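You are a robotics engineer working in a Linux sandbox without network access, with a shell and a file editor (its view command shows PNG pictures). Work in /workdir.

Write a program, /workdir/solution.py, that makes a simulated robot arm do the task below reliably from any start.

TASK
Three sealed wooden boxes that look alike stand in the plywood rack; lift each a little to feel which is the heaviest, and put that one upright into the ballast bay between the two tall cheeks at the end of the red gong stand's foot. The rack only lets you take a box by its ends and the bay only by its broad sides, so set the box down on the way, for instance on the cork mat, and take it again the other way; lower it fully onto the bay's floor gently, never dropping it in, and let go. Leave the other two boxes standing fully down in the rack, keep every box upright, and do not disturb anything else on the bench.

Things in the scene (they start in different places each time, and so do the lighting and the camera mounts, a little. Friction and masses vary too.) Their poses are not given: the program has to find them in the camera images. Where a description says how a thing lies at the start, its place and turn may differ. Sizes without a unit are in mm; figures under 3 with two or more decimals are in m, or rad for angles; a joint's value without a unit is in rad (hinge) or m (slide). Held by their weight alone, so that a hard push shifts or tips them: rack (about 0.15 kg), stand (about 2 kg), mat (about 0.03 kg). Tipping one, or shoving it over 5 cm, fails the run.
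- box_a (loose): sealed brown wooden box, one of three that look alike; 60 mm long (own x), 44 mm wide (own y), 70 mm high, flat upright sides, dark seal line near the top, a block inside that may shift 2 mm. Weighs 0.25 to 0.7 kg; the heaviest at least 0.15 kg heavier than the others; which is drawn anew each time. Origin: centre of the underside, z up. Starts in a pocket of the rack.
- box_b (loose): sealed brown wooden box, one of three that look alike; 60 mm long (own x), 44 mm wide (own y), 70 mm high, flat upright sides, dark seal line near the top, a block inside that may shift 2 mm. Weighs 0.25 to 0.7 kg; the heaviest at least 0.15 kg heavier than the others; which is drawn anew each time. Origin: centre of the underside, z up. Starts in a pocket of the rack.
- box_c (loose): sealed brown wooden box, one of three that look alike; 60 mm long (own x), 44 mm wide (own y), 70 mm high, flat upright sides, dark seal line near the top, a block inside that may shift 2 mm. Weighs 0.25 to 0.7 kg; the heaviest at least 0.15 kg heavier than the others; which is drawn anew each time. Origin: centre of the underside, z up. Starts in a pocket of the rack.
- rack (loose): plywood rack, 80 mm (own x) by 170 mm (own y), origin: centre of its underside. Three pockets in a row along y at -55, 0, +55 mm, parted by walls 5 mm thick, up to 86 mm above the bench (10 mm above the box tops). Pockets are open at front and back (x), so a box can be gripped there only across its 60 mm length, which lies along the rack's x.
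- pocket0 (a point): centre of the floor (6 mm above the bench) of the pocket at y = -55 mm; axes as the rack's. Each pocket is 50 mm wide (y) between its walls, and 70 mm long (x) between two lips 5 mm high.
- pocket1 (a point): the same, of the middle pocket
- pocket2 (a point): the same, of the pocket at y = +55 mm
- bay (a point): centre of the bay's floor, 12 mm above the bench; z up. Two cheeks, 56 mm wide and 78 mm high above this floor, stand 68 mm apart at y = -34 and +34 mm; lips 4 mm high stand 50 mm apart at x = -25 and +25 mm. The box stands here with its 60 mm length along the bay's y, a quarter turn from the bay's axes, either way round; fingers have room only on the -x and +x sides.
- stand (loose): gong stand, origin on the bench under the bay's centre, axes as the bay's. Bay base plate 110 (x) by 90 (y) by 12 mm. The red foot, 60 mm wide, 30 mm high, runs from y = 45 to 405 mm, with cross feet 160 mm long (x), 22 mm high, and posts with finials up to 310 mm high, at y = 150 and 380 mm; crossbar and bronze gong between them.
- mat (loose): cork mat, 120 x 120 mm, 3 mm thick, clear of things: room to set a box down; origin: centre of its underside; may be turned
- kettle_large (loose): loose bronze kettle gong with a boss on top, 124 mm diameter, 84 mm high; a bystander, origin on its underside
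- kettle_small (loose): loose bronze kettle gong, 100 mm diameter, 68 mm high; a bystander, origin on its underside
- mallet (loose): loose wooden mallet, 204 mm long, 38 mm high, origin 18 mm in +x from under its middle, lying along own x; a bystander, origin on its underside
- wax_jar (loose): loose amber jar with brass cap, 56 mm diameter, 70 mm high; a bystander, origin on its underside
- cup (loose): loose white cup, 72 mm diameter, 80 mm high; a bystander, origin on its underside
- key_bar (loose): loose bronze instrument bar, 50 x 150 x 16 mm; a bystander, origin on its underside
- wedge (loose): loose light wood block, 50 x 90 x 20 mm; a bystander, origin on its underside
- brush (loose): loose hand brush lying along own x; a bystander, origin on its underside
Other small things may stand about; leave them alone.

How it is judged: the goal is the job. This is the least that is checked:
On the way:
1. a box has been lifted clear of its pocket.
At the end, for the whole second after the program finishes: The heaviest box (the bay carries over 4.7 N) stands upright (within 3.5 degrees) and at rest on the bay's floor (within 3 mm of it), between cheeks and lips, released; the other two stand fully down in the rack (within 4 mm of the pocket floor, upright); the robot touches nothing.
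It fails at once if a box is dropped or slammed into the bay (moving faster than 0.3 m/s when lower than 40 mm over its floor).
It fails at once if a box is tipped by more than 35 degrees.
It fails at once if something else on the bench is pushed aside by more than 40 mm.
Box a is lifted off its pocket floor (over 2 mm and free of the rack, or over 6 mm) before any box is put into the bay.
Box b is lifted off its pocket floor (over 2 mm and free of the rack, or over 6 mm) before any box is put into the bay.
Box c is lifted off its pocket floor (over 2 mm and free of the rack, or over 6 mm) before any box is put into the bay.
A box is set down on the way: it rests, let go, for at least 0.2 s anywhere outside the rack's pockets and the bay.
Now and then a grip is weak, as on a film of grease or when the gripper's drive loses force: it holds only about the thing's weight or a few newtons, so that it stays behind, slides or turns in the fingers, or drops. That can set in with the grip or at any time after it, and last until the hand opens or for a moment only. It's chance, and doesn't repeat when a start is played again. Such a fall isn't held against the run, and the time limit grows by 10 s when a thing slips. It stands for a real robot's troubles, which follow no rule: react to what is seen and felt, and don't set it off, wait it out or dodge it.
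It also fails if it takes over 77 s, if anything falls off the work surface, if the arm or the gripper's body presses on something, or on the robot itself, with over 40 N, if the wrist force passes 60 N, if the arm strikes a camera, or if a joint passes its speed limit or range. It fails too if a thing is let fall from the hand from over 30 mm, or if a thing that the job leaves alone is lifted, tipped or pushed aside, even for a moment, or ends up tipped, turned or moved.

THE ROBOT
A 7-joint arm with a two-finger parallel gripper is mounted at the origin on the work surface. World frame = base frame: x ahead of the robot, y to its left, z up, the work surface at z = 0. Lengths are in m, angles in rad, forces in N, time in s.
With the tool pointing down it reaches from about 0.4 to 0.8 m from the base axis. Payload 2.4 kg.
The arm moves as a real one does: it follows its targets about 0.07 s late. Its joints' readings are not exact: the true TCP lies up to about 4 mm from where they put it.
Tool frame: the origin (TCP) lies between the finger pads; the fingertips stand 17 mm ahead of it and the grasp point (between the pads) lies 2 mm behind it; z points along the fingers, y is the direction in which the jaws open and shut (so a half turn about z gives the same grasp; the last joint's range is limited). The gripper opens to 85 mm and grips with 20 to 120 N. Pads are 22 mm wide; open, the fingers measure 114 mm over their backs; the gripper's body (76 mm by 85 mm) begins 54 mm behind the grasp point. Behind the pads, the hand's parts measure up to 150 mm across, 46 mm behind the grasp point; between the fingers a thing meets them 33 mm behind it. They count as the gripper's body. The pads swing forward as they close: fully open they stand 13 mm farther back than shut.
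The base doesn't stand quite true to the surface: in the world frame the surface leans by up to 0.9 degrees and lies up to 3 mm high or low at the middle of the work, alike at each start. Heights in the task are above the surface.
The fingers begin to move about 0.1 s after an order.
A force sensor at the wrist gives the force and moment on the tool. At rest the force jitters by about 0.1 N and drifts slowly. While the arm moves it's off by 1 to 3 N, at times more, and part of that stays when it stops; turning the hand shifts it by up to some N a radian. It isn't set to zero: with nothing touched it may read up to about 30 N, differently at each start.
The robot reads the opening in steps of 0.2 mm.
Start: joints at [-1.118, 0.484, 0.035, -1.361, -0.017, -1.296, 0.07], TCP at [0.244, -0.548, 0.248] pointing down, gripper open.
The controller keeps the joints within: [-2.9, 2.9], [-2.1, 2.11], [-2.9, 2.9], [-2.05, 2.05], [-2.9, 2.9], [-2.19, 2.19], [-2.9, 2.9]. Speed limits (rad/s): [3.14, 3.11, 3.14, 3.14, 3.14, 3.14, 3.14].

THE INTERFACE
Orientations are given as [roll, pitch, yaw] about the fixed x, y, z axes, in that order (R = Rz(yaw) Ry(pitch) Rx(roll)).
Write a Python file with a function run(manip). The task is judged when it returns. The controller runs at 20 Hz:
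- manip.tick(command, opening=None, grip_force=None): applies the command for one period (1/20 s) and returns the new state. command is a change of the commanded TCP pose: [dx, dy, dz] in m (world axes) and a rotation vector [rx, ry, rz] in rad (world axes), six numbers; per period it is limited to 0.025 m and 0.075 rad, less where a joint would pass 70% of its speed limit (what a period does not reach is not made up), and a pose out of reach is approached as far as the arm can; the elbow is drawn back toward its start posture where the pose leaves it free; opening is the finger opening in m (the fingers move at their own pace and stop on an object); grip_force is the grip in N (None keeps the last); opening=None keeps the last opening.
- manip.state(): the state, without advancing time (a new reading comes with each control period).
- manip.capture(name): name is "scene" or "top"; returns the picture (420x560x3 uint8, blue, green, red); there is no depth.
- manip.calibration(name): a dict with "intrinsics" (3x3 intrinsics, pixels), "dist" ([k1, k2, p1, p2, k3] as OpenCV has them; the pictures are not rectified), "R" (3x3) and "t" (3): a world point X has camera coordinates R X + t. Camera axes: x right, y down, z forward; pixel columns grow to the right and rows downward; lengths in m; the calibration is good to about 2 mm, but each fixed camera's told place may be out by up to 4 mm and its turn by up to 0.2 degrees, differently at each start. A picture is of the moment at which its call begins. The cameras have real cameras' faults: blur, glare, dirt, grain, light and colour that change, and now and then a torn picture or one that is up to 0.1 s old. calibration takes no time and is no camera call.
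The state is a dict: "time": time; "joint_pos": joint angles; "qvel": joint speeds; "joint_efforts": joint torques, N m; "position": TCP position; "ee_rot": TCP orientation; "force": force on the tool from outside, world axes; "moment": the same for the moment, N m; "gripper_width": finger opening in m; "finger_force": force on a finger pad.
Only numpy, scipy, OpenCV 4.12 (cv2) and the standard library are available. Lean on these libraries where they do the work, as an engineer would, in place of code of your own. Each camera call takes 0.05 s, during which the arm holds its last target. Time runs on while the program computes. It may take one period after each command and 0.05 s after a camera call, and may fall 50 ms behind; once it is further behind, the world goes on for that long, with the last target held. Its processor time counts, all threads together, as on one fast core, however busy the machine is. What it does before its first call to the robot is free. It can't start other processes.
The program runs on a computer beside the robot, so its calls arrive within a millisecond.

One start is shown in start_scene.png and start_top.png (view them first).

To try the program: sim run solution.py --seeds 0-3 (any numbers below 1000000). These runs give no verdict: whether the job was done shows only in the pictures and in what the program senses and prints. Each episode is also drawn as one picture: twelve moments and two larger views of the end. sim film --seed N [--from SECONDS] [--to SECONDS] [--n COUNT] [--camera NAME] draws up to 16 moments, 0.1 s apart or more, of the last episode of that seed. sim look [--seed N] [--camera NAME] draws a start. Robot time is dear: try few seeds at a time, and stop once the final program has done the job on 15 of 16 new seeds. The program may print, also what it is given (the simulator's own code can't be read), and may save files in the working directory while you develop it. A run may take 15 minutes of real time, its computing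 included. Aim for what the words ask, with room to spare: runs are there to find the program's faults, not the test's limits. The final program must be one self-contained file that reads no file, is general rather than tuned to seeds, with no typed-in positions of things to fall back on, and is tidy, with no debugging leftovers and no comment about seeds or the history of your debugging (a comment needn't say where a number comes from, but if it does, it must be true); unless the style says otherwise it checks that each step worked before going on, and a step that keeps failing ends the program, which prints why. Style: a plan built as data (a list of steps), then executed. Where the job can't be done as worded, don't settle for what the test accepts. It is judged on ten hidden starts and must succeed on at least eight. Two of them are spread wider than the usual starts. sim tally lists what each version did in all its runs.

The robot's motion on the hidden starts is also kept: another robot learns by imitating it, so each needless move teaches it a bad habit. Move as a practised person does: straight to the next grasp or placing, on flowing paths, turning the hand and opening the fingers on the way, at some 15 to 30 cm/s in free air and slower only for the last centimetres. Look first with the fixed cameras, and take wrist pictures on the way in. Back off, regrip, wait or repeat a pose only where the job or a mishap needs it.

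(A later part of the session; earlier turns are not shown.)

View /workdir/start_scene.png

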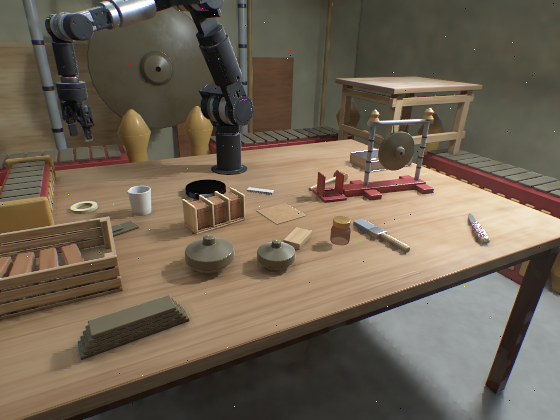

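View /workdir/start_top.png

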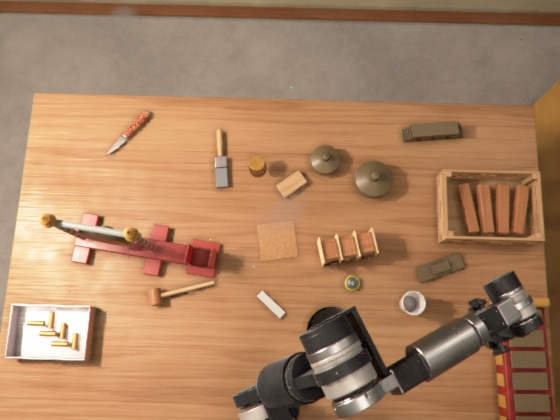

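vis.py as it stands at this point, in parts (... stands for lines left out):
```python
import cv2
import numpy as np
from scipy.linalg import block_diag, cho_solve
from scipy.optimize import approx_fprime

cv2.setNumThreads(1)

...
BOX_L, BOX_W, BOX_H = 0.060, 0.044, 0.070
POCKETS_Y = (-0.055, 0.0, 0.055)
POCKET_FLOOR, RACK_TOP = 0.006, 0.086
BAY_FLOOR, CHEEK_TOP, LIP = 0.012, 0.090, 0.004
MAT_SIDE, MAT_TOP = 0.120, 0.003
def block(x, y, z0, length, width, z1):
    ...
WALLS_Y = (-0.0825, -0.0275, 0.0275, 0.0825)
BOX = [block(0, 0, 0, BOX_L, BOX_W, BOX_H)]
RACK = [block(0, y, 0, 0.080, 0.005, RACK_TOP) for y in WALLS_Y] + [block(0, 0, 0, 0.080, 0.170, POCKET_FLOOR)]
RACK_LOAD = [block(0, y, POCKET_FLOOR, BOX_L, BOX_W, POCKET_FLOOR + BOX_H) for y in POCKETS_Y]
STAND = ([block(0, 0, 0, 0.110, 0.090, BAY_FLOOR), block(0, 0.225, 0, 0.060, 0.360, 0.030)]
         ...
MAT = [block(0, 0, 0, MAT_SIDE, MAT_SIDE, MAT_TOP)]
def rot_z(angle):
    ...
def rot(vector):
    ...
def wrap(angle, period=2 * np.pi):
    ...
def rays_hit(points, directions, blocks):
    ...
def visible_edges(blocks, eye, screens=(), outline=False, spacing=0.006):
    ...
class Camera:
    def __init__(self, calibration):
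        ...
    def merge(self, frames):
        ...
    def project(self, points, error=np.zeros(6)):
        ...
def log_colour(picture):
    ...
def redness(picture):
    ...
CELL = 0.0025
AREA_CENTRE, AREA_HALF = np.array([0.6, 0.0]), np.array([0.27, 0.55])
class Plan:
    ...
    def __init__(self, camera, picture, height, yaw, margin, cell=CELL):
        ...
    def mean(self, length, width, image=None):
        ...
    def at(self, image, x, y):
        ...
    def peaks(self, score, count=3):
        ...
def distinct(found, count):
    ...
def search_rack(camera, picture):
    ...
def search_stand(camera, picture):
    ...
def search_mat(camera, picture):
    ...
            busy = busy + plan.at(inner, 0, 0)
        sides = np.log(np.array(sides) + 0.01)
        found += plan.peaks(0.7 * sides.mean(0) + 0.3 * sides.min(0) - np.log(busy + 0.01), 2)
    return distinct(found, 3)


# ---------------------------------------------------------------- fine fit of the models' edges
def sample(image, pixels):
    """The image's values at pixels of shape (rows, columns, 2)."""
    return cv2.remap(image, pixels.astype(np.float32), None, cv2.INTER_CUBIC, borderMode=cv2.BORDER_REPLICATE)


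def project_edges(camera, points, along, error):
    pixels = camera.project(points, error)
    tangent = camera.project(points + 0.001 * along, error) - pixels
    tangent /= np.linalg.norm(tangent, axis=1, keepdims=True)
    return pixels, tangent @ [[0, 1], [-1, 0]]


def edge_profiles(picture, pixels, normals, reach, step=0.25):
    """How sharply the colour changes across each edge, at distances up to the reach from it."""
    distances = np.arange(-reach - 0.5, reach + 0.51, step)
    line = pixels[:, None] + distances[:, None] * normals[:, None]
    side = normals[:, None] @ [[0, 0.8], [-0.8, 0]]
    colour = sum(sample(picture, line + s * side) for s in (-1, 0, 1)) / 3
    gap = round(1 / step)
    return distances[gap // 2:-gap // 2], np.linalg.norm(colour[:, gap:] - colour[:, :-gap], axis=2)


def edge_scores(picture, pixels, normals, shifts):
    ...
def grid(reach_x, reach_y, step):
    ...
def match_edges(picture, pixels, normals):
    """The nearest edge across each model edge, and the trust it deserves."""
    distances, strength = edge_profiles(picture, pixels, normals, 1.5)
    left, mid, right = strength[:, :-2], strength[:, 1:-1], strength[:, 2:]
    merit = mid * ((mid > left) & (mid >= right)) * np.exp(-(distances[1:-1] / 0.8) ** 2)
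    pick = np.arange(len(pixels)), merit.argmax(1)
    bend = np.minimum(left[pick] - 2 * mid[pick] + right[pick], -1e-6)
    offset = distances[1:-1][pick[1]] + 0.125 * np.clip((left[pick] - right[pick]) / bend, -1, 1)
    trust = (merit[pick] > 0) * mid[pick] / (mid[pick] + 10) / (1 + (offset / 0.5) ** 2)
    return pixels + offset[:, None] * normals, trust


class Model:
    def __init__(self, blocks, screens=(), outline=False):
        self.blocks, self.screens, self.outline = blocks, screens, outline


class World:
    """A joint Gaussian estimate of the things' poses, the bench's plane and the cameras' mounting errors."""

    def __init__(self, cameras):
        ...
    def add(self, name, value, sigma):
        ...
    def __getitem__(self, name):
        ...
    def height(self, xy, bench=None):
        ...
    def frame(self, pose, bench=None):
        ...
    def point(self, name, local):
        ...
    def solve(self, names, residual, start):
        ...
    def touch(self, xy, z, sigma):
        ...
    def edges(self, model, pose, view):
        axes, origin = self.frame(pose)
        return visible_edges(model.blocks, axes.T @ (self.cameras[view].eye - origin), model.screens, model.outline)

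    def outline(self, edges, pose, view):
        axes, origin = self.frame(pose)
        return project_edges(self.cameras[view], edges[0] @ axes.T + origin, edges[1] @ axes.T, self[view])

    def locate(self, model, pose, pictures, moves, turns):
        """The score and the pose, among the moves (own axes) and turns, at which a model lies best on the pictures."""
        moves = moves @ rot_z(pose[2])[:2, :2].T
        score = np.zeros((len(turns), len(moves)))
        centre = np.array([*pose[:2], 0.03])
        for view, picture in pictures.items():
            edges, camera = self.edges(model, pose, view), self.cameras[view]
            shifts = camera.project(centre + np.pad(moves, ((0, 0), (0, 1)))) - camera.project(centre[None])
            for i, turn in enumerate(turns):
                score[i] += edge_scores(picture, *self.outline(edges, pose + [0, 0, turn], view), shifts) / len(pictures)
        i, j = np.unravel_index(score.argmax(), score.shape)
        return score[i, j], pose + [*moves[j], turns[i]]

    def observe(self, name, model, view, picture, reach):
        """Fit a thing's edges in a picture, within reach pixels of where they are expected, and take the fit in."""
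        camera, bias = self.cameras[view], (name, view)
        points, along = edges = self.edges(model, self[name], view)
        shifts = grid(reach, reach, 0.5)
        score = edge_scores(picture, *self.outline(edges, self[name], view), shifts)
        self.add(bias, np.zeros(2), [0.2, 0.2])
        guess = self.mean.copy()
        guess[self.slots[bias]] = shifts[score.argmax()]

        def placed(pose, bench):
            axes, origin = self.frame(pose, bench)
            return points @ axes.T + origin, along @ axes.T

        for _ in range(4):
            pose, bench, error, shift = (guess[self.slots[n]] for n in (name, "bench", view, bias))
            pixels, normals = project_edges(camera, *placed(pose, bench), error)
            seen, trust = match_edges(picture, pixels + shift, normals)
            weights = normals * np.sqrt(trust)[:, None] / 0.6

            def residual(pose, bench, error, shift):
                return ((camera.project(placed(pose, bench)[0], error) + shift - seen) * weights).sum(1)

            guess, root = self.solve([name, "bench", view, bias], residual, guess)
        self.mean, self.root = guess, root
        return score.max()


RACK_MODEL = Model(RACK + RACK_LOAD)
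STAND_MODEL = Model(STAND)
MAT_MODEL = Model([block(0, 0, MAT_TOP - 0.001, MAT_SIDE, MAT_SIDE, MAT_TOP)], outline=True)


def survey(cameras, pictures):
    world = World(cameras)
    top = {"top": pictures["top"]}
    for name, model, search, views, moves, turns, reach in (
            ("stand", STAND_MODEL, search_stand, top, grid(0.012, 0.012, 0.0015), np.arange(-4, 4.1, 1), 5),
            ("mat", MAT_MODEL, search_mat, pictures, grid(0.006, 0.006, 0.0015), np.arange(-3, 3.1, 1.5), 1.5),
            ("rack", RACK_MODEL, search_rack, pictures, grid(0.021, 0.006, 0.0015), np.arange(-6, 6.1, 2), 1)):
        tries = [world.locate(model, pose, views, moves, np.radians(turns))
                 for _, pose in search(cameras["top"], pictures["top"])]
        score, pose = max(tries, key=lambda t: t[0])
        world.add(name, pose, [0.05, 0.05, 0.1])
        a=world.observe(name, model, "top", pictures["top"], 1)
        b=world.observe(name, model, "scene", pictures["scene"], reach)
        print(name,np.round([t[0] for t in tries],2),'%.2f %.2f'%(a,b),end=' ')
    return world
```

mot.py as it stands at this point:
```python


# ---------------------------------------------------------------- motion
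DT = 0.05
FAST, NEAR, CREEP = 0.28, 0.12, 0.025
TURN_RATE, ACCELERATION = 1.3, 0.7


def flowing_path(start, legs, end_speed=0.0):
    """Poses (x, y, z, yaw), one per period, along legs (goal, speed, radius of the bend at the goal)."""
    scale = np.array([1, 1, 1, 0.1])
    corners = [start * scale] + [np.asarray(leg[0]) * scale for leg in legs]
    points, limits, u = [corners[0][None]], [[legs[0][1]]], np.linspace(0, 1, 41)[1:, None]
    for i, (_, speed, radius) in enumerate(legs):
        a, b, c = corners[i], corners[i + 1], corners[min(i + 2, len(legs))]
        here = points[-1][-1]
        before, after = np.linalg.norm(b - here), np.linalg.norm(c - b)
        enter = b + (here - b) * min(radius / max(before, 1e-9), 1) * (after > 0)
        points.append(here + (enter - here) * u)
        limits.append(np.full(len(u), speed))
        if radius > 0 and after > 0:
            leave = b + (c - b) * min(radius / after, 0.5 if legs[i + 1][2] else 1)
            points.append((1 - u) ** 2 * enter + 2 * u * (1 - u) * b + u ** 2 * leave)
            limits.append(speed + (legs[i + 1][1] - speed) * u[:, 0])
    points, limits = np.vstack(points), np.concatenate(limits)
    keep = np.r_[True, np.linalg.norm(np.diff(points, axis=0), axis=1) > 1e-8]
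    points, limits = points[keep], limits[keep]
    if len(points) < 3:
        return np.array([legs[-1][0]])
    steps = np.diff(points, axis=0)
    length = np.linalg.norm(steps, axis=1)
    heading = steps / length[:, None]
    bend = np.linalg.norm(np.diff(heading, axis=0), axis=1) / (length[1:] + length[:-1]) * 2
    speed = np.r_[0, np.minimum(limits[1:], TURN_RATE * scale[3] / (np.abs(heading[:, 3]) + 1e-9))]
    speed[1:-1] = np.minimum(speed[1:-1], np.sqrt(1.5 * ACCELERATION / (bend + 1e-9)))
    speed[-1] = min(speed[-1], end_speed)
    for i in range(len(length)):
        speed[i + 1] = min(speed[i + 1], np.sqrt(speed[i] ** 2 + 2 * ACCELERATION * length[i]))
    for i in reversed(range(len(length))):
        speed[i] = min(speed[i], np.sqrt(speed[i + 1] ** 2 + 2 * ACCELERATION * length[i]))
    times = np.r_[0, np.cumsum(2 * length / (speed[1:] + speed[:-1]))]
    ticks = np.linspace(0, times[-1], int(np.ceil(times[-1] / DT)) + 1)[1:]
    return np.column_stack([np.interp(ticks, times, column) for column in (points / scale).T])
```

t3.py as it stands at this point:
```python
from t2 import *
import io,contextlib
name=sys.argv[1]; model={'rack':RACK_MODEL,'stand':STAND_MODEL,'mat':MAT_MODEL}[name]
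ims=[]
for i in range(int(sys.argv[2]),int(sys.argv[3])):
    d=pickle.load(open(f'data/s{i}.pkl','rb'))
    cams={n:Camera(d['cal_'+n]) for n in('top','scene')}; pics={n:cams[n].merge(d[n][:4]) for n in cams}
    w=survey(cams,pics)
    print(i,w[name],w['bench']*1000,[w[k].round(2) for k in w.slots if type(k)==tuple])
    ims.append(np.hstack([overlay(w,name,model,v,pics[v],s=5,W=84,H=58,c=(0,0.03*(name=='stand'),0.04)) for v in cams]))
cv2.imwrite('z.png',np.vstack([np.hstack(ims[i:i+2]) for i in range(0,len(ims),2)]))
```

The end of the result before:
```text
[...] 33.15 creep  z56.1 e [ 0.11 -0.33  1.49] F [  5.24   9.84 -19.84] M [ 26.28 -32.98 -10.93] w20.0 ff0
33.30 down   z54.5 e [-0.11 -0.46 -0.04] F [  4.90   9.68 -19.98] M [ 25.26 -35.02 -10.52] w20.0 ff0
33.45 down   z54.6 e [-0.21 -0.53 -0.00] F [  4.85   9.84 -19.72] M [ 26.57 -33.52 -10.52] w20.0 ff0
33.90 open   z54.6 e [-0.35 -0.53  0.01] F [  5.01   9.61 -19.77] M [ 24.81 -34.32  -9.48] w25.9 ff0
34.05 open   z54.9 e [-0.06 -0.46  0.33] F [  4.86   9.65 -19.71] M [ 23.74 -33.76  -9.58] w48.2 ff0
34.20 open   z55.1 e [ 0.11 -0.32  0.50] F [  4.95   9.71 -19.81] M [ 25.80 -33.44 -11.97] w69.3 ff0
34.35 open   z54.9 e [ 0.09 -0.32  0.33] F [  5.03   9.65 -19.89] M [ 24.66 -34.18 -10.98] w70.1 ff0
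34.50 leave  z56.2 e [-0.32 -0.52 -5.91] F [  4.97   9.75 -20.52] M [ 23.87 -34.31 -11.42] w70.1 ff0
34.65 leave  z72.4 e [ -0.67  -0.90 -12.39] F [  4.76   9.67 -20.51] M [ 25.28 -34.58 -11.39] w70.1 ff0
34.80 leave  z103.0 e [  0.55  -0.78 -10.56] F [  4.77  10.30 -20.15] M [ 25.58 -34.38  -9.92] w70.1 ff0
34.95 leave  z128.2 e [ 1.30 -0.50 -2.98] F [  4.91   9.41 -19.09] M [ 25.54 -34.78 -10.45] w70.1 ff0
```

```bash
cd /workdir; python3 - <<'E'
s=open('vis.py').read()
a=s.index('def edge_profiles'); b=s.index('def grid(')
s=s[:a]+'''def edge_map(picture):
    """The colour gradient's structure tensor (xx, xy, yy), scaled to the local contrast."""
    dx, dy = (cv2.Sobel(picture, -1, *d, scale=0.125) for d in ((1, 0), (0, 1)))
    xx, xy, yy = (cv2.transform(a * b, np.ones((1, 3), np.float32)) for a, b in ((dx, dx), (dx, dy), (dy, dy)))
    contrast = (cv2.blur(np.sqrt(xx + yy), (9, 9)) + 2) ** 2
    return cv2.merge([xx / contrast, xy / contrast, yy / contrast])


def edge_scores(tensor, pixels, normals, shifts):
    """How well edges lie on an edge map after each of the pixel shifts."""
    x, y = normals.T.astype(np.float32)
    found = sample(tensor, shifts.astype(np.float32)[:, None] + pixels.astype(np.float32), cv2.INTER_LINEAR)
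    across = found[..., 0] * (x * x) + found[..., 1] * (2 * x * y) + found[..., 2] * (y * y)
    return np.sqrt(np.sqrt(np.abs(across))).mean(1)


'''+s[b:]
s=s.replace('''def sample(image, pixels):''','''def sample(image, pixels, mode):''').replace("pixels.astype(np.float32), None, cv2.INTER_CUBIC,","pixels.astype(np.float32, copy=False), None, mode,")
s=s.replace('''    distances, strength = edge_profiles(picture, pixels, normals, 1.5)
''','''    distances = np.arange(-2, 2.01, 0.25)
    line = pixels[:, None] + distances[:, None] * normals[:, None]
    side = normals[:, None] @ [[0, 0.8], [-0.8, 0]]
    colour = sum(sample(picture, line + s * side, cv2.INTER_CUBIC) for s in (-1, 0, 1)) / 3
    strength, distances = np.linalg.norm(colour[:, 4:] - colour[:, :-4], axis=2), distances[3:-3]
''').replace('distances[1:-1]','distances')
s=s.replace('''def locate(self, model, pose, pictures, moves, turns):''','''def locate(self, model, pose, maps, moves, turns):''').replace('for view, picture in pictures.items():\n            edges','for view, tensor in maps.items():\n            edges').replace('edge_scores(picture, *self.outline(edges, pose + [0, 0, turn], view), shifts) / len(pictures)','edge_scores(tensor, *self.outline(edges, pose + [0, 0, turn], view), shifts) / len(maps)').replace('lies best on the pictures."""\n        moves','lies best on the edge maps."""\n        moves')
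s=s.replace('''def observe(self, name, model, view, picture, reach):''','''def observe(self, name, model, view, picture, tensor, reach):''').replace('score = edge_scores(picture, *self','score = edge_scores(tensor, *self')
s=s.replace('''    top = {"top": pictures["top"]}''','''    maps = {view: edge_map(picture) for view, picture in pictures.items()}
    top = {"top": maps["top"]}''').replace('search_mat, pictures,','search_mat, maps,').replace('search_rack, pictures,','search_rack, maps,').replace('pictures["top"], 1)','pictures["top"], maps["top"], 1)').replace('pictures["scene"], reach)','pictures["scene"], maps["scene"], reach)')
open('vis.py','w').write(s)
E
python3 t3.py rack 0 12 | sed 's/array//g'
```

View /workdir/z.png

```text
stand [1.] 1.00 1.16 mat [1.19 0.79 0.8 ] 1.33 1.37 rack [1.08 1.08 0.89 0.91] 1.15 1.03 0 [ 0.629 -0.214 -0.202] [-1.048  2.936  1.765] [([0.1, 0. ]), ([0.1 , 0.07]), ([ 0.11, -0.08]), ([ 0.06, -0.32]), ([-0.22,  0.05]), ([-0.14,  0.13])]
stand [1.05] 1.05 1.19 mat [1.51 0.78 1.02] 1.45 1.56 rack [1.06 1.03 0.77 0.84] 1.01 1.06 1 [ 0.63  -0.2    0.213] [-2.973  1.479  3.217] [([ 0.18, -0.02]), ([ 0.15, -0.05]), ([0.09, 0.08]), ([0.11, 0.03]), ([-0.28, -0.08]), ([-0.23,  0.02])]
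stand [1.02] 1.02 1.24 mat [1.39 0.79 0.75] 1.45 1.49 rack [1.12 1.05 0.96 0.84] 1.16 1.08 2 [ 0.581 -0.229 -0.21 ] [-1.181 -1.307  1.956] [([-0.02, -0.04]), ([-0.05,  0.02]), ([ 0.09, -0.03]), ([ 0.07, -0.18]), ([-0.05,  0.02]), ([-0.03,  0.11])]
stand [1.07] 1.06 1.27 mat [1.25 0.89 0.77] 1.24 1.28 rack [0.97 1.12 0.7  0.98] 1.16 1.09 3 [ 0.577 -0.364  0.043] [-1.318  0.723 -1.399] [([ 0.01, -0.02]), ([0.02, 0.02]), ([ 0.02, -0.09]), ([-0.03, -0.13]), ([0.02, 0.09]), ([0.03, 0.1 ])]
stand [1.07] 1.07 1.25 mat [1.15 0.81 0.79] 1.05 1.32 rack [1.09 1.08 0.83 0.86] 1.14 1.07 4 [ 0.637 -0.195 -0.216] [-2.89  -0.315  0.836] [([0.16, 0.08]), ([0.18, 0.02]), ([ 0.03, -0.11]), ([-0.03, -0.25]), ([-0.19, -0.03]), ([-0.15,  0.15])]
stand [1.03] 1.03 1.18 mat [1.36 0.78 0.85] 1.53 1.17 rack [1.1  1.09 0.86 0.88] 1.14 1.06 5 [ 0.612 -0.171 -0.104] [-2.595 -1.147 -0.419] [([-0.01, -0.04]), ([-0.04,  0.02]), ([0.05, 0.03]), ([0.05, 0.  ]), ([-0.04, -0.01]), ([-0.01, -0.08])]
stand [0.99] 0.99 1.17 mat [1.27 0.7  0.84] 1.34 1.26 rack [1.05 1.05 0.78 0.81] 1.09 1.04 6 [ 0.575 -0.27  -0.055] [-2.317 -4.935  1.209] [([ 0.11, -0.03]), ([ 0.08, -0.14]), ([-0.07,  0.17]), ([0.02, 0.37]), ([-0.04, -0.14]), ([-0.06, -0.29])]
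stand [1.07] 1.07 1.16 mat [1.28 0.85 0.83] 1.33 1.30 rack [1.11 1.1  0.84 0.79] 1.14 1.11 7 [ 0.643 -0.149 -0.133] [-1.516  0.956 -0.709] [([ 0.04, -0.01]), ([ 0.04, -0.04]), ([-0.  , -0.12]), ([-0.07, -0.16]), ([-0.04,  0.12]), ([0.05, 0.1 ])]
stand [1.03] 1.03 1.20 mat [1.41 0.77 0.83] 1.48 1.42 rack [1.11 1.02 0.97 0.75] 1.11 1.11 8 [ 0.523 -0.213  0.204] [-2.227 -2.068  0.753] [([0.03, 0.03]), ([0.06, 0.11]), ([ 0.04, -0.07]), ([ 0.  , -0.14]), ([-0.03,  0.03]), ([-0.02,  0.06])]
stand [0.98] 0.98 1.25 mat [1.39 0.89 0.74] 1.43 1.39 rack [1.08 0.93 0.9  0.73] 1.08 1.10 9 [ 0.592 -0.178  0.145] [-2.142 -6.477  2.135] [([0.03, 0.02]), ([0.03, 0.02]), ([ 0.02, -0.  ]), ([ 0.02, -0.01]), ([-0.07, -0.06]), ([-0.05, -0.06])]
stand [1.03] 1.03 1.20 mat [1.52 0.76 0.84] 1.53 1.59 rack [1.09 0.94 0.97 0.93] 1.13 1.06 10 [ 0.621 -0.248 -0.183] [-1.415 -0.513  2.824] [([0.09, 0.07]), ([0.12, 0.1 ]), ([ 0.07, -0.05]), ([ 0.03, -0.18]), ([-0.13, -0.02]), ([-0.1 ,  0.07])]
stand [1.02] 1.02 1.23 mat [1.28 0.82 0.76] 1.23 1.32 rack [1.13 1.05 0.99 0.79] 1.12 1.13 11 [ 0.408 -0.345 -0.227] [-1.893 -0.493 -0.369] [([-0.02, -0.04]), ([-0.03,  0.01]), ([-0.02, -0.03]), ([-0.03, -0.01]), ([0.04, 0.07]), ([ 0.07, -0.  ])]
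```

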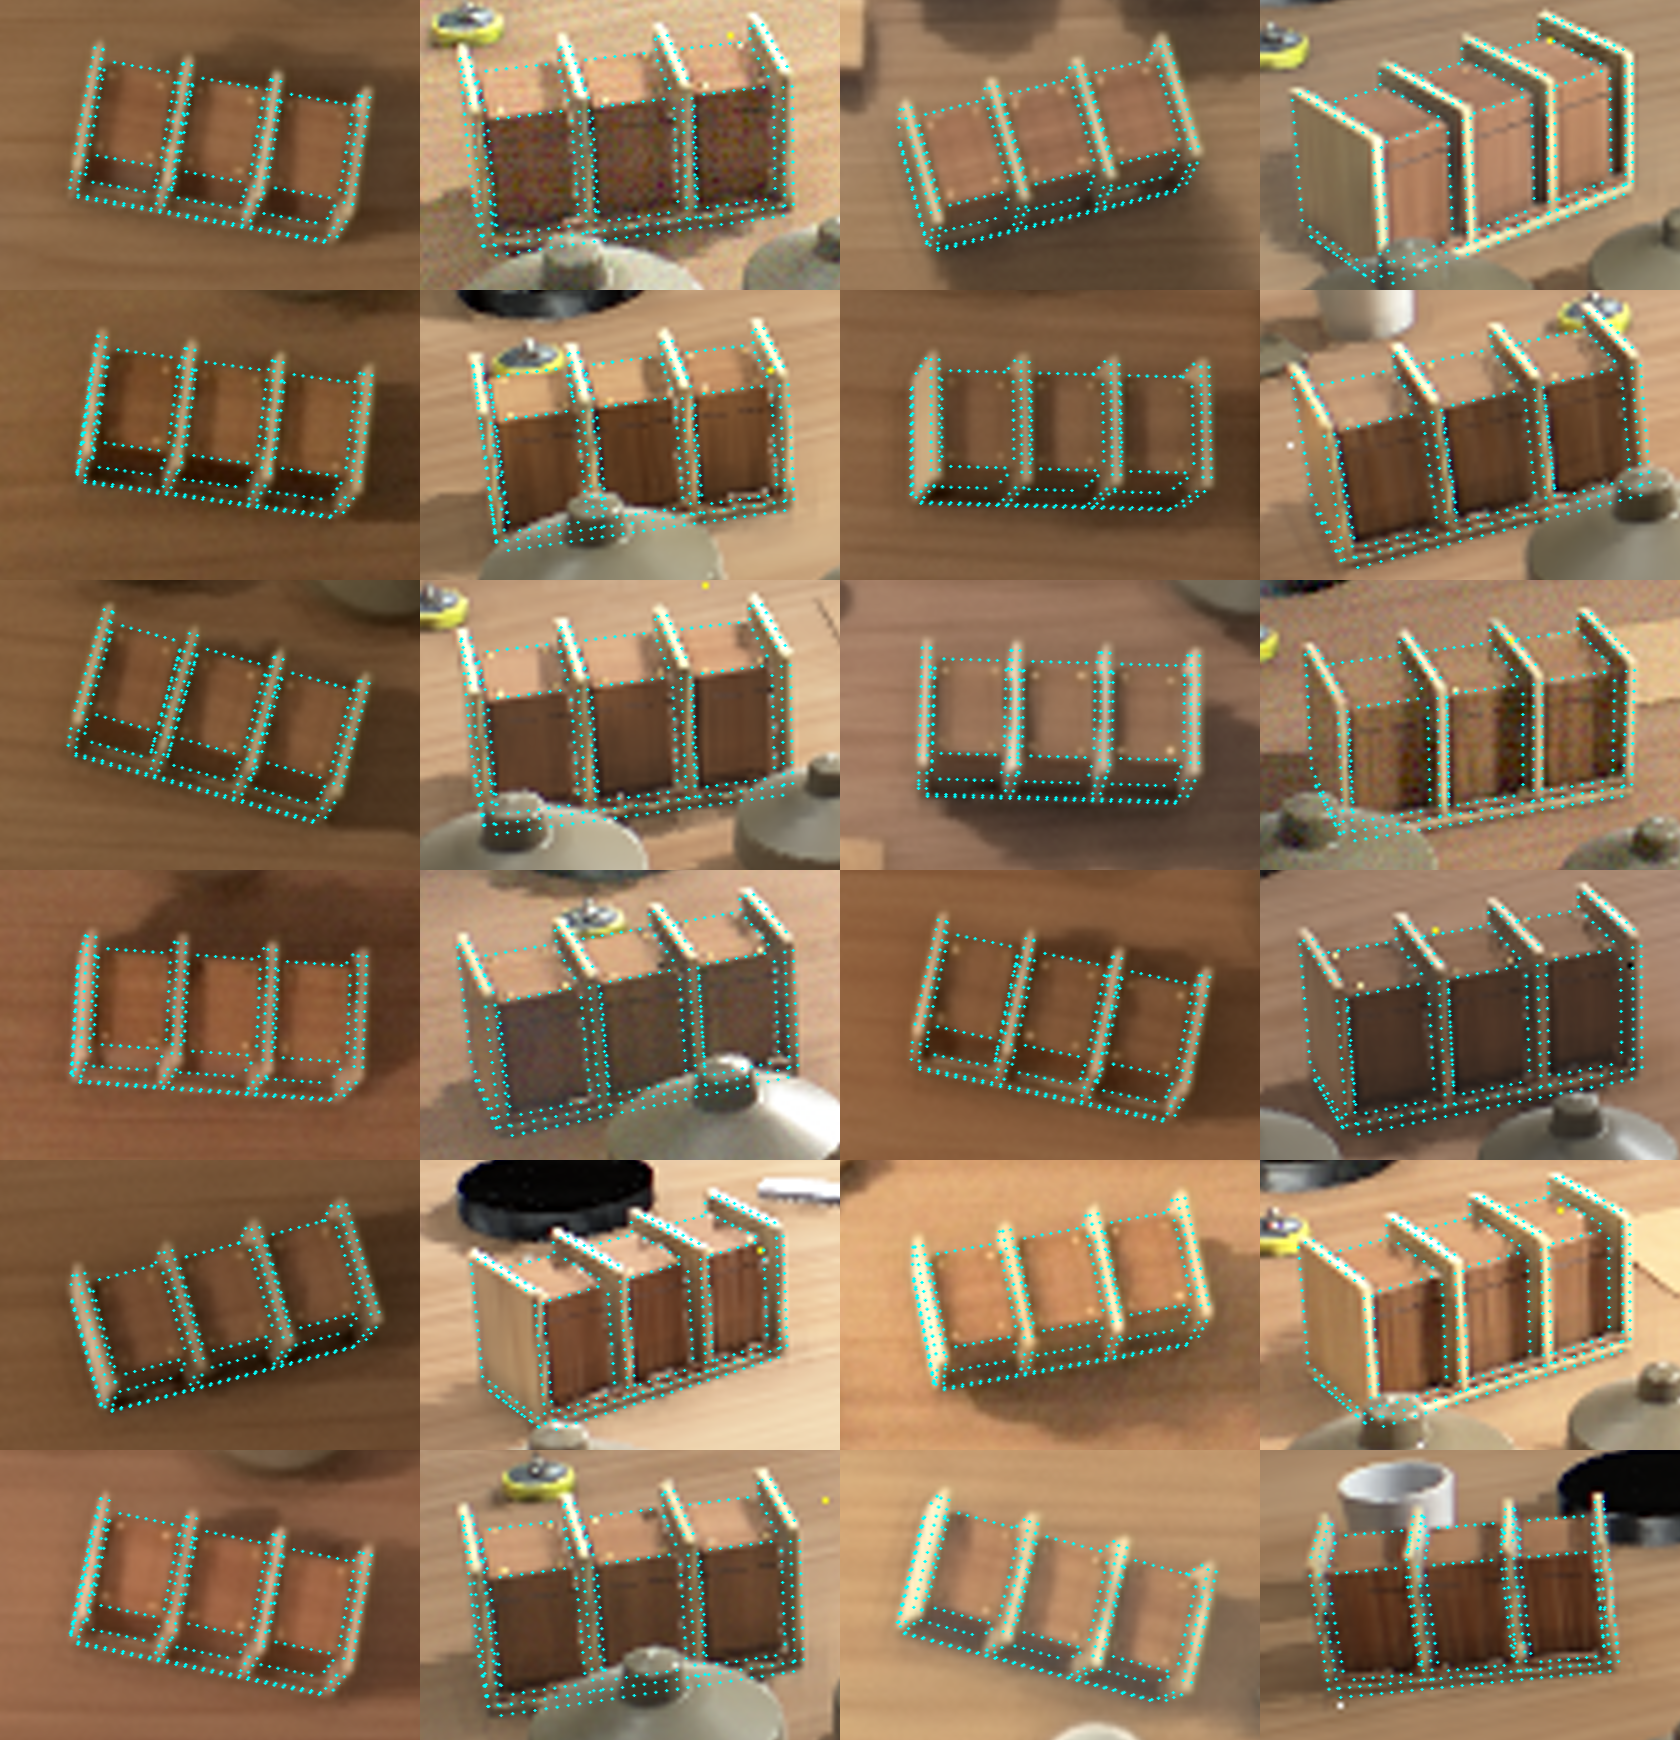

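```bash
cd /workdir; cat > job.py <<'E'


class Failure(Exception):
    """The job cannot go on."""


class Slip(Exception):
    """The box has left the fingers, or has stayed behind."""


def raised(pose, height):
    return pose + [0, 0, height, 0]


def hand_axes(yaw):
    """Level directions along the pads and along the jaws' travel."""
    return rot_z(yaw)[:2, :2].T


class Hand:
    """The downward-pointing gripper: its pose is (x, y, z, yaw)."""

    def __init__(self, manip):
        self.manip, self.state = manip, manip.state()
        self.target = np.r_[self.state["position"], self.state["ee_rot"][2]]
        self.step = np.zeros(4)
        self.wrenches = [np.r_[self.state["force"], self.state["moment"]]]
        self.tare, self.weight, self.span, self.pick = self.wrench(), 0.0, 0.0, self.target

    @property
    def pose(self):
        return np.r_[self.state["position"], self.target[3]]

    def wrench(self, periods=1):
        return np.mean(self.wrenches[-periods:], 0)

    def load(self, periods=1):
        """The weight that hangs on the fingers."""
        return self.tare[2] - self.wrench(periods)[2]

    def tick(self, pose, opening=None):
        self.step, self.target = pose - self.target, pose
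        self.state = self.manip.tick([*self.step[:3], 0, 0, self.step[3]], opening, GRIP_FORCE)
        self.wrenches.append(np.r_[self.state["force"], self.state["moment"]])

    def stay(self, periods, opening=None):
        for _ in range(periods):
            self.tick(self.target, opening)

    def move(self, legs):
        """Move the empty hand; it stops if it meets anything."""
        free = self.wrench()[:3]
        for pose in flowing_path(self.target, legs):
            self.tick(pose)
            if np.linalg.norm(self.wrench()[:3] - free) > KNOCK:
                self.tick(raised(self.pose, 0.002))
                raise Failure("the empty hand met something")

    def grip(self, span):
        """Close on a box that is span wide; says whether it is there."""
        self.span, widths, free = span, [], []
        for _ in range(20):
            self.stay(1, span - 0.012)
            widths.append(self.state["gripper_width"])
            if widths[-1] > span + 0.008 and self.state["finger_force"] < 1:
                free.append(self.wrenches[-1])
            if len(widths) > 4 and widths[-2] - widths[-1] < 0.0005:
                break
        if free:
            self.tare = np.median(free, 0)
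        self.pick = self.pose
        return abs(widths[-1] - span) < 0.003

    def release(self, opening=OPEN):
        for _ in range(20):
            self.stay(1, opening)
            if self.state["gripper_width"] > min(self.span + 0.015, opening - 0.003):
                return
        raise Failure("the fingers do not open")

    def is_empty(self):
        return self.state["gripper_width"] < self.span - 0.004

    def is_unloaded(self):
        return self.load() < self.weight - max(2.0, 0.65 * self.weight)

    def carry(self, legs):
        """Move the held box; says whether it has touched down before the end."""
        light = 0
        for pose in flowing_path(self.target, legs):
            self.tick(pose)
            sinking = self.step[2] < 0 and np.linalg.norm(self.step[:2]) < 0.001
            taking_up = not sinking and np.linalg.norm(self.pose[:3] - self.pick[:3]) < 0.004
            light = light + 1 if self.is_unloaded() and not taking_up else 0
            if light and sinking:
                self.tick(np.r_[self.target[:2], self.pose[2] - 0.0004, self.target[3]])
                self.stay(1)
            if self.is_empty() or (light > 2 and not sinking):
                raise Slip
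            if light and sinking:
                return True
            if not taking_up and np.linalg.norm(self.wrench()[:3] - self.tare[:3]) > KNOCK + self.weight:
                self.tick(self.pose - self.step)
                raise Failure("the box met something on the way")
        return False

    def lower(self, route, goal, speed=GENTLE):
        """Carry the box along the route and on down until it bears on something, as it should at the goal."""
        for _ in range(6):
            legs = route + [(raised(goal, 0.003), speed, 0)] * bool(self.target[2] > goal[2] + 0.003 or route)
            if not self.carry(legs + [(raised(goal, -0.012), CREEP, 0)]):
                raise Failure("nothing felt where the box should have come to rest")
            if self.is_unloaded():
                return
            route, speed = [], GENTLE
        raise Failure("the box keeps catching on the way down")

    def bearing(self):
        """Lean on the support, then ease off; returns its level offset from under the hand."""
        for _ in range(8):
            if self.load() < self.weight - 8:
                break
            self.tick(raised(self.target, -0.0003))
        self.stay(3)
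        pressed, touch = self.wrench(3), self.pose
        self.move_blind(np.r_[self.target[:2], touch[2] + 0.002, touch[3]], 5)
        force, moment = np.split(pressed - self.wrench(2), 2)
        if self.is_empty():
            raise Slip
        return np.array([-moment[1] - LEVER * force[0], moment[0] - LEVER * force[1]]) / max(force[2], 2.0)

    def move_blind(self, pose, periods):
        self.tick(pose)
        self.stay(periods - 1)

    def nudge(self, direction):
        """Shift the held box a little sideways; says whether a wall was in the way."""
        free, start = self.wrench(2)[:2], self.target
        for distance in np.minimum(np.arange(1, 9) * 0.0005, NUDGE):
            self.tick(start + np.r_[distance * direction, 0, 0])
            if (free - self.wrench()[:2]) @ direction > 3:
                self.tick(self.target - np.r_[0.002 * direction, 0, 0])
                return True
        return False

    def seat(self, route, goal):
        """Lower the box onto a floor between walls and lips, shifting off any of them that it lands on."""
        goal, between_lips = goal.copy(), False
        for _ in range(8):
            self.lower(route, goal)
            short, route = self.pose[2] - goal[2], []
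            on_wall = short > 0.045
            if short < 0.0018 or (between_lips and not on_wall):
                return
            axis = hand_axes(goal[3])[0 if on_wall else 1]
            offset = self.bearing() @ axis
            if on_wall or abs(offset) > 0.011:
                between_lips = self.nudge(-np.sign(offset) * axis) and not on_wall
                goal[:2] = self.target[:2]
            else:
                between_lips = True
        raise Failure("the box does not go down between its walls and lips")


# ---------------------------------------------------------------- the job
class Job:
    """The steps of the plan. A step returns None, or further steps that must come before the rest."""

    def __init__(self, manip):
        self.manip, self.hand = manip, Hand(manip)
        self.cameras = {view: Camera(manip.calibration(view)) for view in ("top", "scene")}
        self.weights, self.grasps, self.held = {}, {}, None

    def photograph(self, views, count):
        frames = [[self.manip.capture(view) for view in views] for _ in range(count)]
        return {view: self.cameras[view].merge(stack) for view, stack in zip(views, zip(*frames))}

    def wrist_yaw(self, place, yaw, near):
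        """Of the two yaws that give the same grasp, the one nearer a given yaw that the wrist can reach."""
        options = near + wrap(yaw - near, np.pi) + np.pi * np.array([0, -1, 1])
        options = options[np.abs(options - np.arctan2(place[1], place[0])) < WRIST_RANGE]
        return options[np.abs(options - near).argmin()]

    def grasp_pose(self, name, local, turn, near):
        place = self.world.point(name, np.add(local, [0, 0, GRASP_HEIGHT]))
        return np.r_[place, self.wrist_yaw(place, self.world[name][2] + turn, near)]

    def look(self):
        for _ in range(3):
            self.pictures = self.photograph(list(self.cameras), 3)
            self.world, missing = survey(self.cameras, self.pictures)
            if not missing:
                break
        else:
            raise Failure(f"the {missing} cannot be found in the pictures")
        for pocket, y in enumerate(POCKETS_Y):
            self.grasps[pocket] = self.grasp_pose("rack", [0, y, POCKET_FLOOR], np.pi / 2, self.hand.target[3])
        self.row = sorted(self.grasps, key=lambda p: np.linalg.norm(self.grasps[p][:2] - self.hand.target[:2]))

    def take(self, grasp, span, clearance):
        """Bring the open hand down on a box, from over the clearance unless it is already there, and grip."""
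        hand = self.hand
        hand.release()
        over = raised(grasp, clearance)
        if np.linalg.norm(hand.target[:2] - grasp[:2]) < 0.005:
            legs = []
        elif hand.target[2] < over[2]:
            legs = [(np.r_[hand.target[:2], over[2], hand.target[3]], FAST, 0.025), (over, FAST, 0.025)]
        else:
            legs = [(raised(over, 0.04), FAST, 0.06)]
        hand.move(legs + [(raised(grasp, min(0.02, max(hand.target[2] - grasp[2], 0.02 * bool(legs)))), FAST, 0), (grasp, NEAR, 0)])
        if not hand.grip(span):
            raise Failure("there is no box between the fingers")

    def weigh(self, place):
        """Lift a box a little, feel its weight and put it back, unless it is now known to be the heaviest."""
        hand, pocket = self.hand, self.row[place]
        self.take(self.grasps[pocket], BOX_L, HOP)
        rest = np.r_[hand.target[:2], hand.pick[2], hand.target[3]]
        for pose in flowing_path(hand.target, [(raised(rest, LIFT), GENTLE, 0)]):
            hand.tick(pose)
        hand.stay(7)
        hand.weight = hand.load(4)
        if hand.is_empty() or hand.weight < 0.75 * LIGHTEST:
            return [("weigh", place)]
        others = [weight for p, weight in self.weights.items() if p != pocket]
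        if len(others) == 2 and hand.weight > max(others) + MARGIN:
            self.weights[pocket], self.held = hand.weight, pocket
            return None
        try:
            hand.seat([], rest)
        except Slip:
            return [("weigh", place)]
        self.grasps[pocket][:2] = hand.target[:2]
        if hand.pose[2] > rest[2] + 0.003:
            return [("weigh", place)]
        self.weights[pocket] = hand.weight

    def choose(self):
        order = sorted(self.weights, key=self.weights.get, reverse=True)
        print("weights along the rack, N:", [round(float(self.weights[p]), 2) for p in self.row])
        if self.weights[order[0]] < self.weights[order[1]] + MARGIN:
            return [("weigh", self.row.index(p)) for p in order[:2]] + [("choose",)]
        self.heaviest = order[0]

    def move_to_mat(self):
        """Take the heaviest box by its ends and stand it on the mat, turned half-way to how the bay needs it."""
        hand, grasp = self.hand, self.grasps[self.heaviest]
        if self.held is None:
            self.take(grasp, BOX_L, HOP)
        hand.weight, self.held = self.weights[self.heaviest], None
        top = raised(grasp, RACK_TOP - POCKET_FLOOR + CLEARANCE)
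        goal = np.r_[self.world.point("mat", [0, 0, MAT_TOP + GRASP_HEIGHT]), grasp[3] + np.pi / 4]
        try:
            hand.lower([(top, FAST, CLEARANCE), (np.r_[goal[:2], top[2], goal[3]], FAST, 0.06),
                        (raised(goal, CLEARANCE), BRISK, 0)], goal)
        except Slip:
            if np.linalg.norm(hand.pose[:2] - grasp[:2]) < 0.004:
                return [("move_to_mat",)]
            return [("find_box",)]
        self.box = np.r_[hand.pose[:2], goal[2], hand.pose[3] + np.pi / 2]
        self.placed = True
        print('mat excess %.1f'%((hand.pose[2]-goal[2]-hand.pick[2]+grasp[2])*1e3))

    def regrip(self):
        """Take the standing box by its broad sides."""
        hand = self.hand
        hand.release()
        hand.move([(self.box, FAST, 0)])
        if not hand.grip(BOX_W):
            return [("find_box",), ("regrip",)]
        if self.placed:
            self.calibrate()

    def calibrate(self):
        """Both grips have centred the box under the hand, so its picture ties the cameras to the arm."""
        picture, trial = self.photograph(["scene"], 3)["scene"], copy.deepcopy(self.world)
        pose = self.hand.pose
        trial.add("box", pose[[0, 1, 3]], [0.0005, 0.0005, 0.005])
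        score = trial.observe("box", HELD_BOX_MODEL, "scene", picture, edge_map(picture), 4.5)
        print('cal',score,(trial.point('stand',[0,0,0])-self.world.point('stand',[0,0,0]))*1e3)
        if score > 0.9:
            self.world = trial

    def move_to_bay(self):
        hand = self.hand
        goal = self.grasp_pose("stand", [0, 0, BAY_FLOOR], np.pi / 2, hand.target[3])
        goal[2] += hand.pick[2] - self.world.height(hand.pick) - MAT_TOP - GRASP_HEIGHT
        over = raised(goal, CHEEK_TOP - BAY_FLOOR + CLEARANCE)
        start = hand.target
        self.goal = goal
        try:
            hand.seat([(np.r_[start[:2], over[2], start[3]], FAST, 0.05), (over, FAST, CLEARANCE - 0.008)], goal)
        except Slip:
            if np.linalg.norm(hand.pose[:2] - start[:2]) < 0.004 and hand.pose[2] < start[2] + 0.05:
                self.placed = False
                return [("regrip",), ("move_to_bay",)]
            return [("find_box",), ("regrip",), ("move_to_bay",)]
        print('bay', (hand.pose-goal)*1e3)

    def leave(self):
        hand = self.hand
        hand.release(0.07)
        hand.move([(raised(hand.target, 0.08), BRISK, 0)])

    def find_box(self):
        raise Failure("lost")


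PLAN = [
    ("look",),
    ("weigh", 0),
    ("weigh", 1),
    ("weigh", 2),
    ("choose",),
    ("move_to_mat",),
    ("regrip",),
    ("move_to_bay",),
    ("leave",),
]


def run(manip):
    job, steps, tries = Job(manip), list(PLAN), Counter()
    while steps:
        step = steps.pop(0)
        tries[step] += 1
        try:
            if tries[step] > MAX_TRIES:
                raise Failure(f"it has gone wrong {MAX_TRIES} times")
            extra = getattr(job, step[0])(*step[1:]) or []
        except Failure as reason:
            print(f"stopped at {step}: {reason}")
            return
        if extra:
            print(f"{step} did not work out at {job.hand.state['time']:.1f} s; going on with {extra}")
        steps = extra + steps
    print("the heaviest box stands in the bay")
E
python3 - <<'E'
s=open('vis.py').read()
s=s.replace('import cv2','import copy\nfrom collections import Counter\n\nimport cv2',1)
s=s.replace('''    def __init__(self, blocks, screens=(), outline=False):
        self.blocks, self.screens, self.outline = blocks, screens, outline''','''    def __init__(self, blocks, screens=(), outline=False, slack=0.2):
        self.blocks, self.screens, self.outline, self.slack = blocks, screens, outline, slack''').replace('np.zeros(2), [0.2, 0.2]','np.zeros(2), [model.slack] * 2')
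s=s.replace('Model(RACK + RACK_LOAD)','Model(RACK + RACK_LOAD, slack=0.35)')
s=s.replace('''

def survey''','''HELD_BOX_MODEL = Model([block(0, 0, MAT_TOP, BOX_L, BOX_W, MAT_TOP + BOX_H)],
                       [block(0, y, 0.036, 0.030, 0.024, 0.2) for y in (-0.034, 0.034)] + [block(0, 0, 0.085, 0.075, 0.11, 0.2)])


def survey''').replace('''        print(name,np.round([t[0] for t in tries],2),'%.2f %.2f'%(a,b),end=' ')
    return world''','''        if score < 0.85: return world, name
    return world, None''')
open('vis.py','w').write(s)
s=open('mot.py').read()
s=s.replace('FAST, NEAR, CREEP = 0.28, 0.12, 0.025','FAST, BRISK, NEAR, GENTLE, CREEP = 0.28, 0.2, 0.1, 0.055, 0.016').replace('TURN_RATE, ACC','''OPEN, GRIP_FORCE, KNOCK, LEVER, NUDGE = 0.085, 30, 15, 0.19, 0.003
GRASP_HEIGHT, HOP, LIFT, CLEARANCE = 0.054, 0.05, 0.011, 0.028
LIGHTEST, MARGIN, WRIST_RANGE, MAX_TRIES = 2.45, 0.7, 2.6, 5
TURN_RATE, ACC''')
open('mot.py','w').write(s)
E
sed -i 's/w=survey(cams,pics)/w=survey(cams,pics)[0]/' t2.py t3.py
cat > devtail.py <<'E'

import pickle as _p, os as _o, time as _t, sys as _s
_run=run
class _M:
    def __init__(s,m): s.m=m; s.log=[]; s.pics=[]; s.cur=None
    def state(s): return s.m.state()
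    def calibration(s,n): return s.m.calibration(n)
    def capture(s,n):
        im=s.m.capture(n); s.pics.append((n,len(s.log),im)); return im
    def tick(s,c,o=None,g=None):
        st=s.m.tick(c,o,g); f=_s._getframe(); names=[]
        h=f.f_back.f_locals.get('self')
        while f: names.append(f.f_code.co_name); f=f.f_back
        tag='/'.join(n for n in names[::-1] if (hasattr(Job,n) or hasattr(Hand,n)) and n not in('tick','stay','__init__'))
        s.log.append(dict(st,cmd=h.target.copy(),tag=tag)); return st
_J=[]
_init=Job.__init__
def _i(self,m): _J.append(self); _init(self,m)
Job.__init__=_i
def run(manip):
    m=_M(manip)
    try: _run(m)
    finally:
        _o.makedirs('logs',exist_ok=True); fn='logs/%d.pkl'%(_t.time_ns()//1000000%10**9)
        _p.dump((m.log,m.pics,{n:manip.calibration(n) for n in('top','scene')},getattr(_J[-1],'dev',None)),open(fn,'wb')); print(fn)
E
cat > probe.py <<'E'

_leave=Job.leave
def _probe(self):
    h=self.hand; base=np.r_[h.target[:2],h.pose[2]+0.0018,h.target[3]]; seat=h.pose
    h.move_blind(base,6); out=[]
    for ax in hand_axes(base[3]):
        r=[]
        for sg in(1,-1):
            f0=h.wrench(3); d=sg*ax
            for k in range(1,40):
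                h.tick(base+np.r_[k*0.0003*d,0,0])
                if (f0-h.wrench())[:2]@d>2.5: break
            h.stay(4); dw=h.wrench(3)-f0; r.append((h.pose-base)[:2]@ax)
            print('  F',dw[:3].round(1),'L %.3f'%((dw[3]*dw[1]-dw[4]*dw[0])/(dw[0]**2+dw[1]**2)),'pos %.1f'%(r[-1]*1e3))
            h.move_blind(base,6)
        out.append(np.mean(r)*ax)
    c=base[:2]+sum(out)
    print('TRUE-goal',((c-self.goal[:2])*1e3).round(1),'z %.1f'%((seat[2]-self.goal[2])*1e3))
    self.dev=dict(c=c,z=seat[2],pick=h.pick,box=self.box)
    h.lower([],seat); _leave(self)
Job.leave=_probe
E
cat vis.py mot.py job.py devtail.py probe.py > dev.py; sim run dev.py --seeds 0-2
```

```text
seed 0: ran (22.84 s, 0.99 s of it while the program computed)
  peaks (forces smoothed over 0.04 s; joint_speed as a share of its limit): {'wrist_N': 25.69, 'joint_speed': 0.25}
  printed:
    stopped at ('weigh', 2): the box does not go down between its walls and lips
    logs/216430450.pkl
seed 1: ran (16.59 s, 0.94 s of it while the program computed)
  peaks (forces smoothed over 0.04 s; joint_speed as a share of its limit): {'wrist_N': 13.27, 'joint_speed': 0.18}
  printed:
    stopped at ('weigh', 0): the box does not go down between its walls and lips
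    logs/216418291.pkl
seed 2: ran (31.66 s, 1.21 s of it while the program computed)
  peaks (forces smoothed over 0.04 s; joint_speed as a share of its limit): {'wrist_N': 18.44, 'joint_speed': 0.37}
  printed:
    weights along the rack, N: [3.02, 3.88, 5.96]
    mat excess -0.0
    cal 1.353169 [ 1.05971076 -5.11340854 -0.5845991 ]
    bay [ 3.31492475 -0.32689084  0.42515217  0.        ]
      F [-0.1 -4.5  0.7] L 0.149 pos 0.6
      F [-0.   4.1 -0.4] L 0.209 pos -7.2
      F [ 2.4  0.1 -0.1] L 0.211 pos 11.7
      F [-1.8  0.5 -0. ] L 0.221 pos -12.0
    TRUE-goal [ 3.1 -3.4] z 0.4
    the heaviest box stands in the bay
    logs/216437967.pkl
seed 0 drawn, picture: /workdir/pics/film_16_0.png
seed 1 drawn, picture: /workdir/pics/film_16_1.png
seed 2 drawn, picture: /workdir/pics/film_16_2.png
3 run
```

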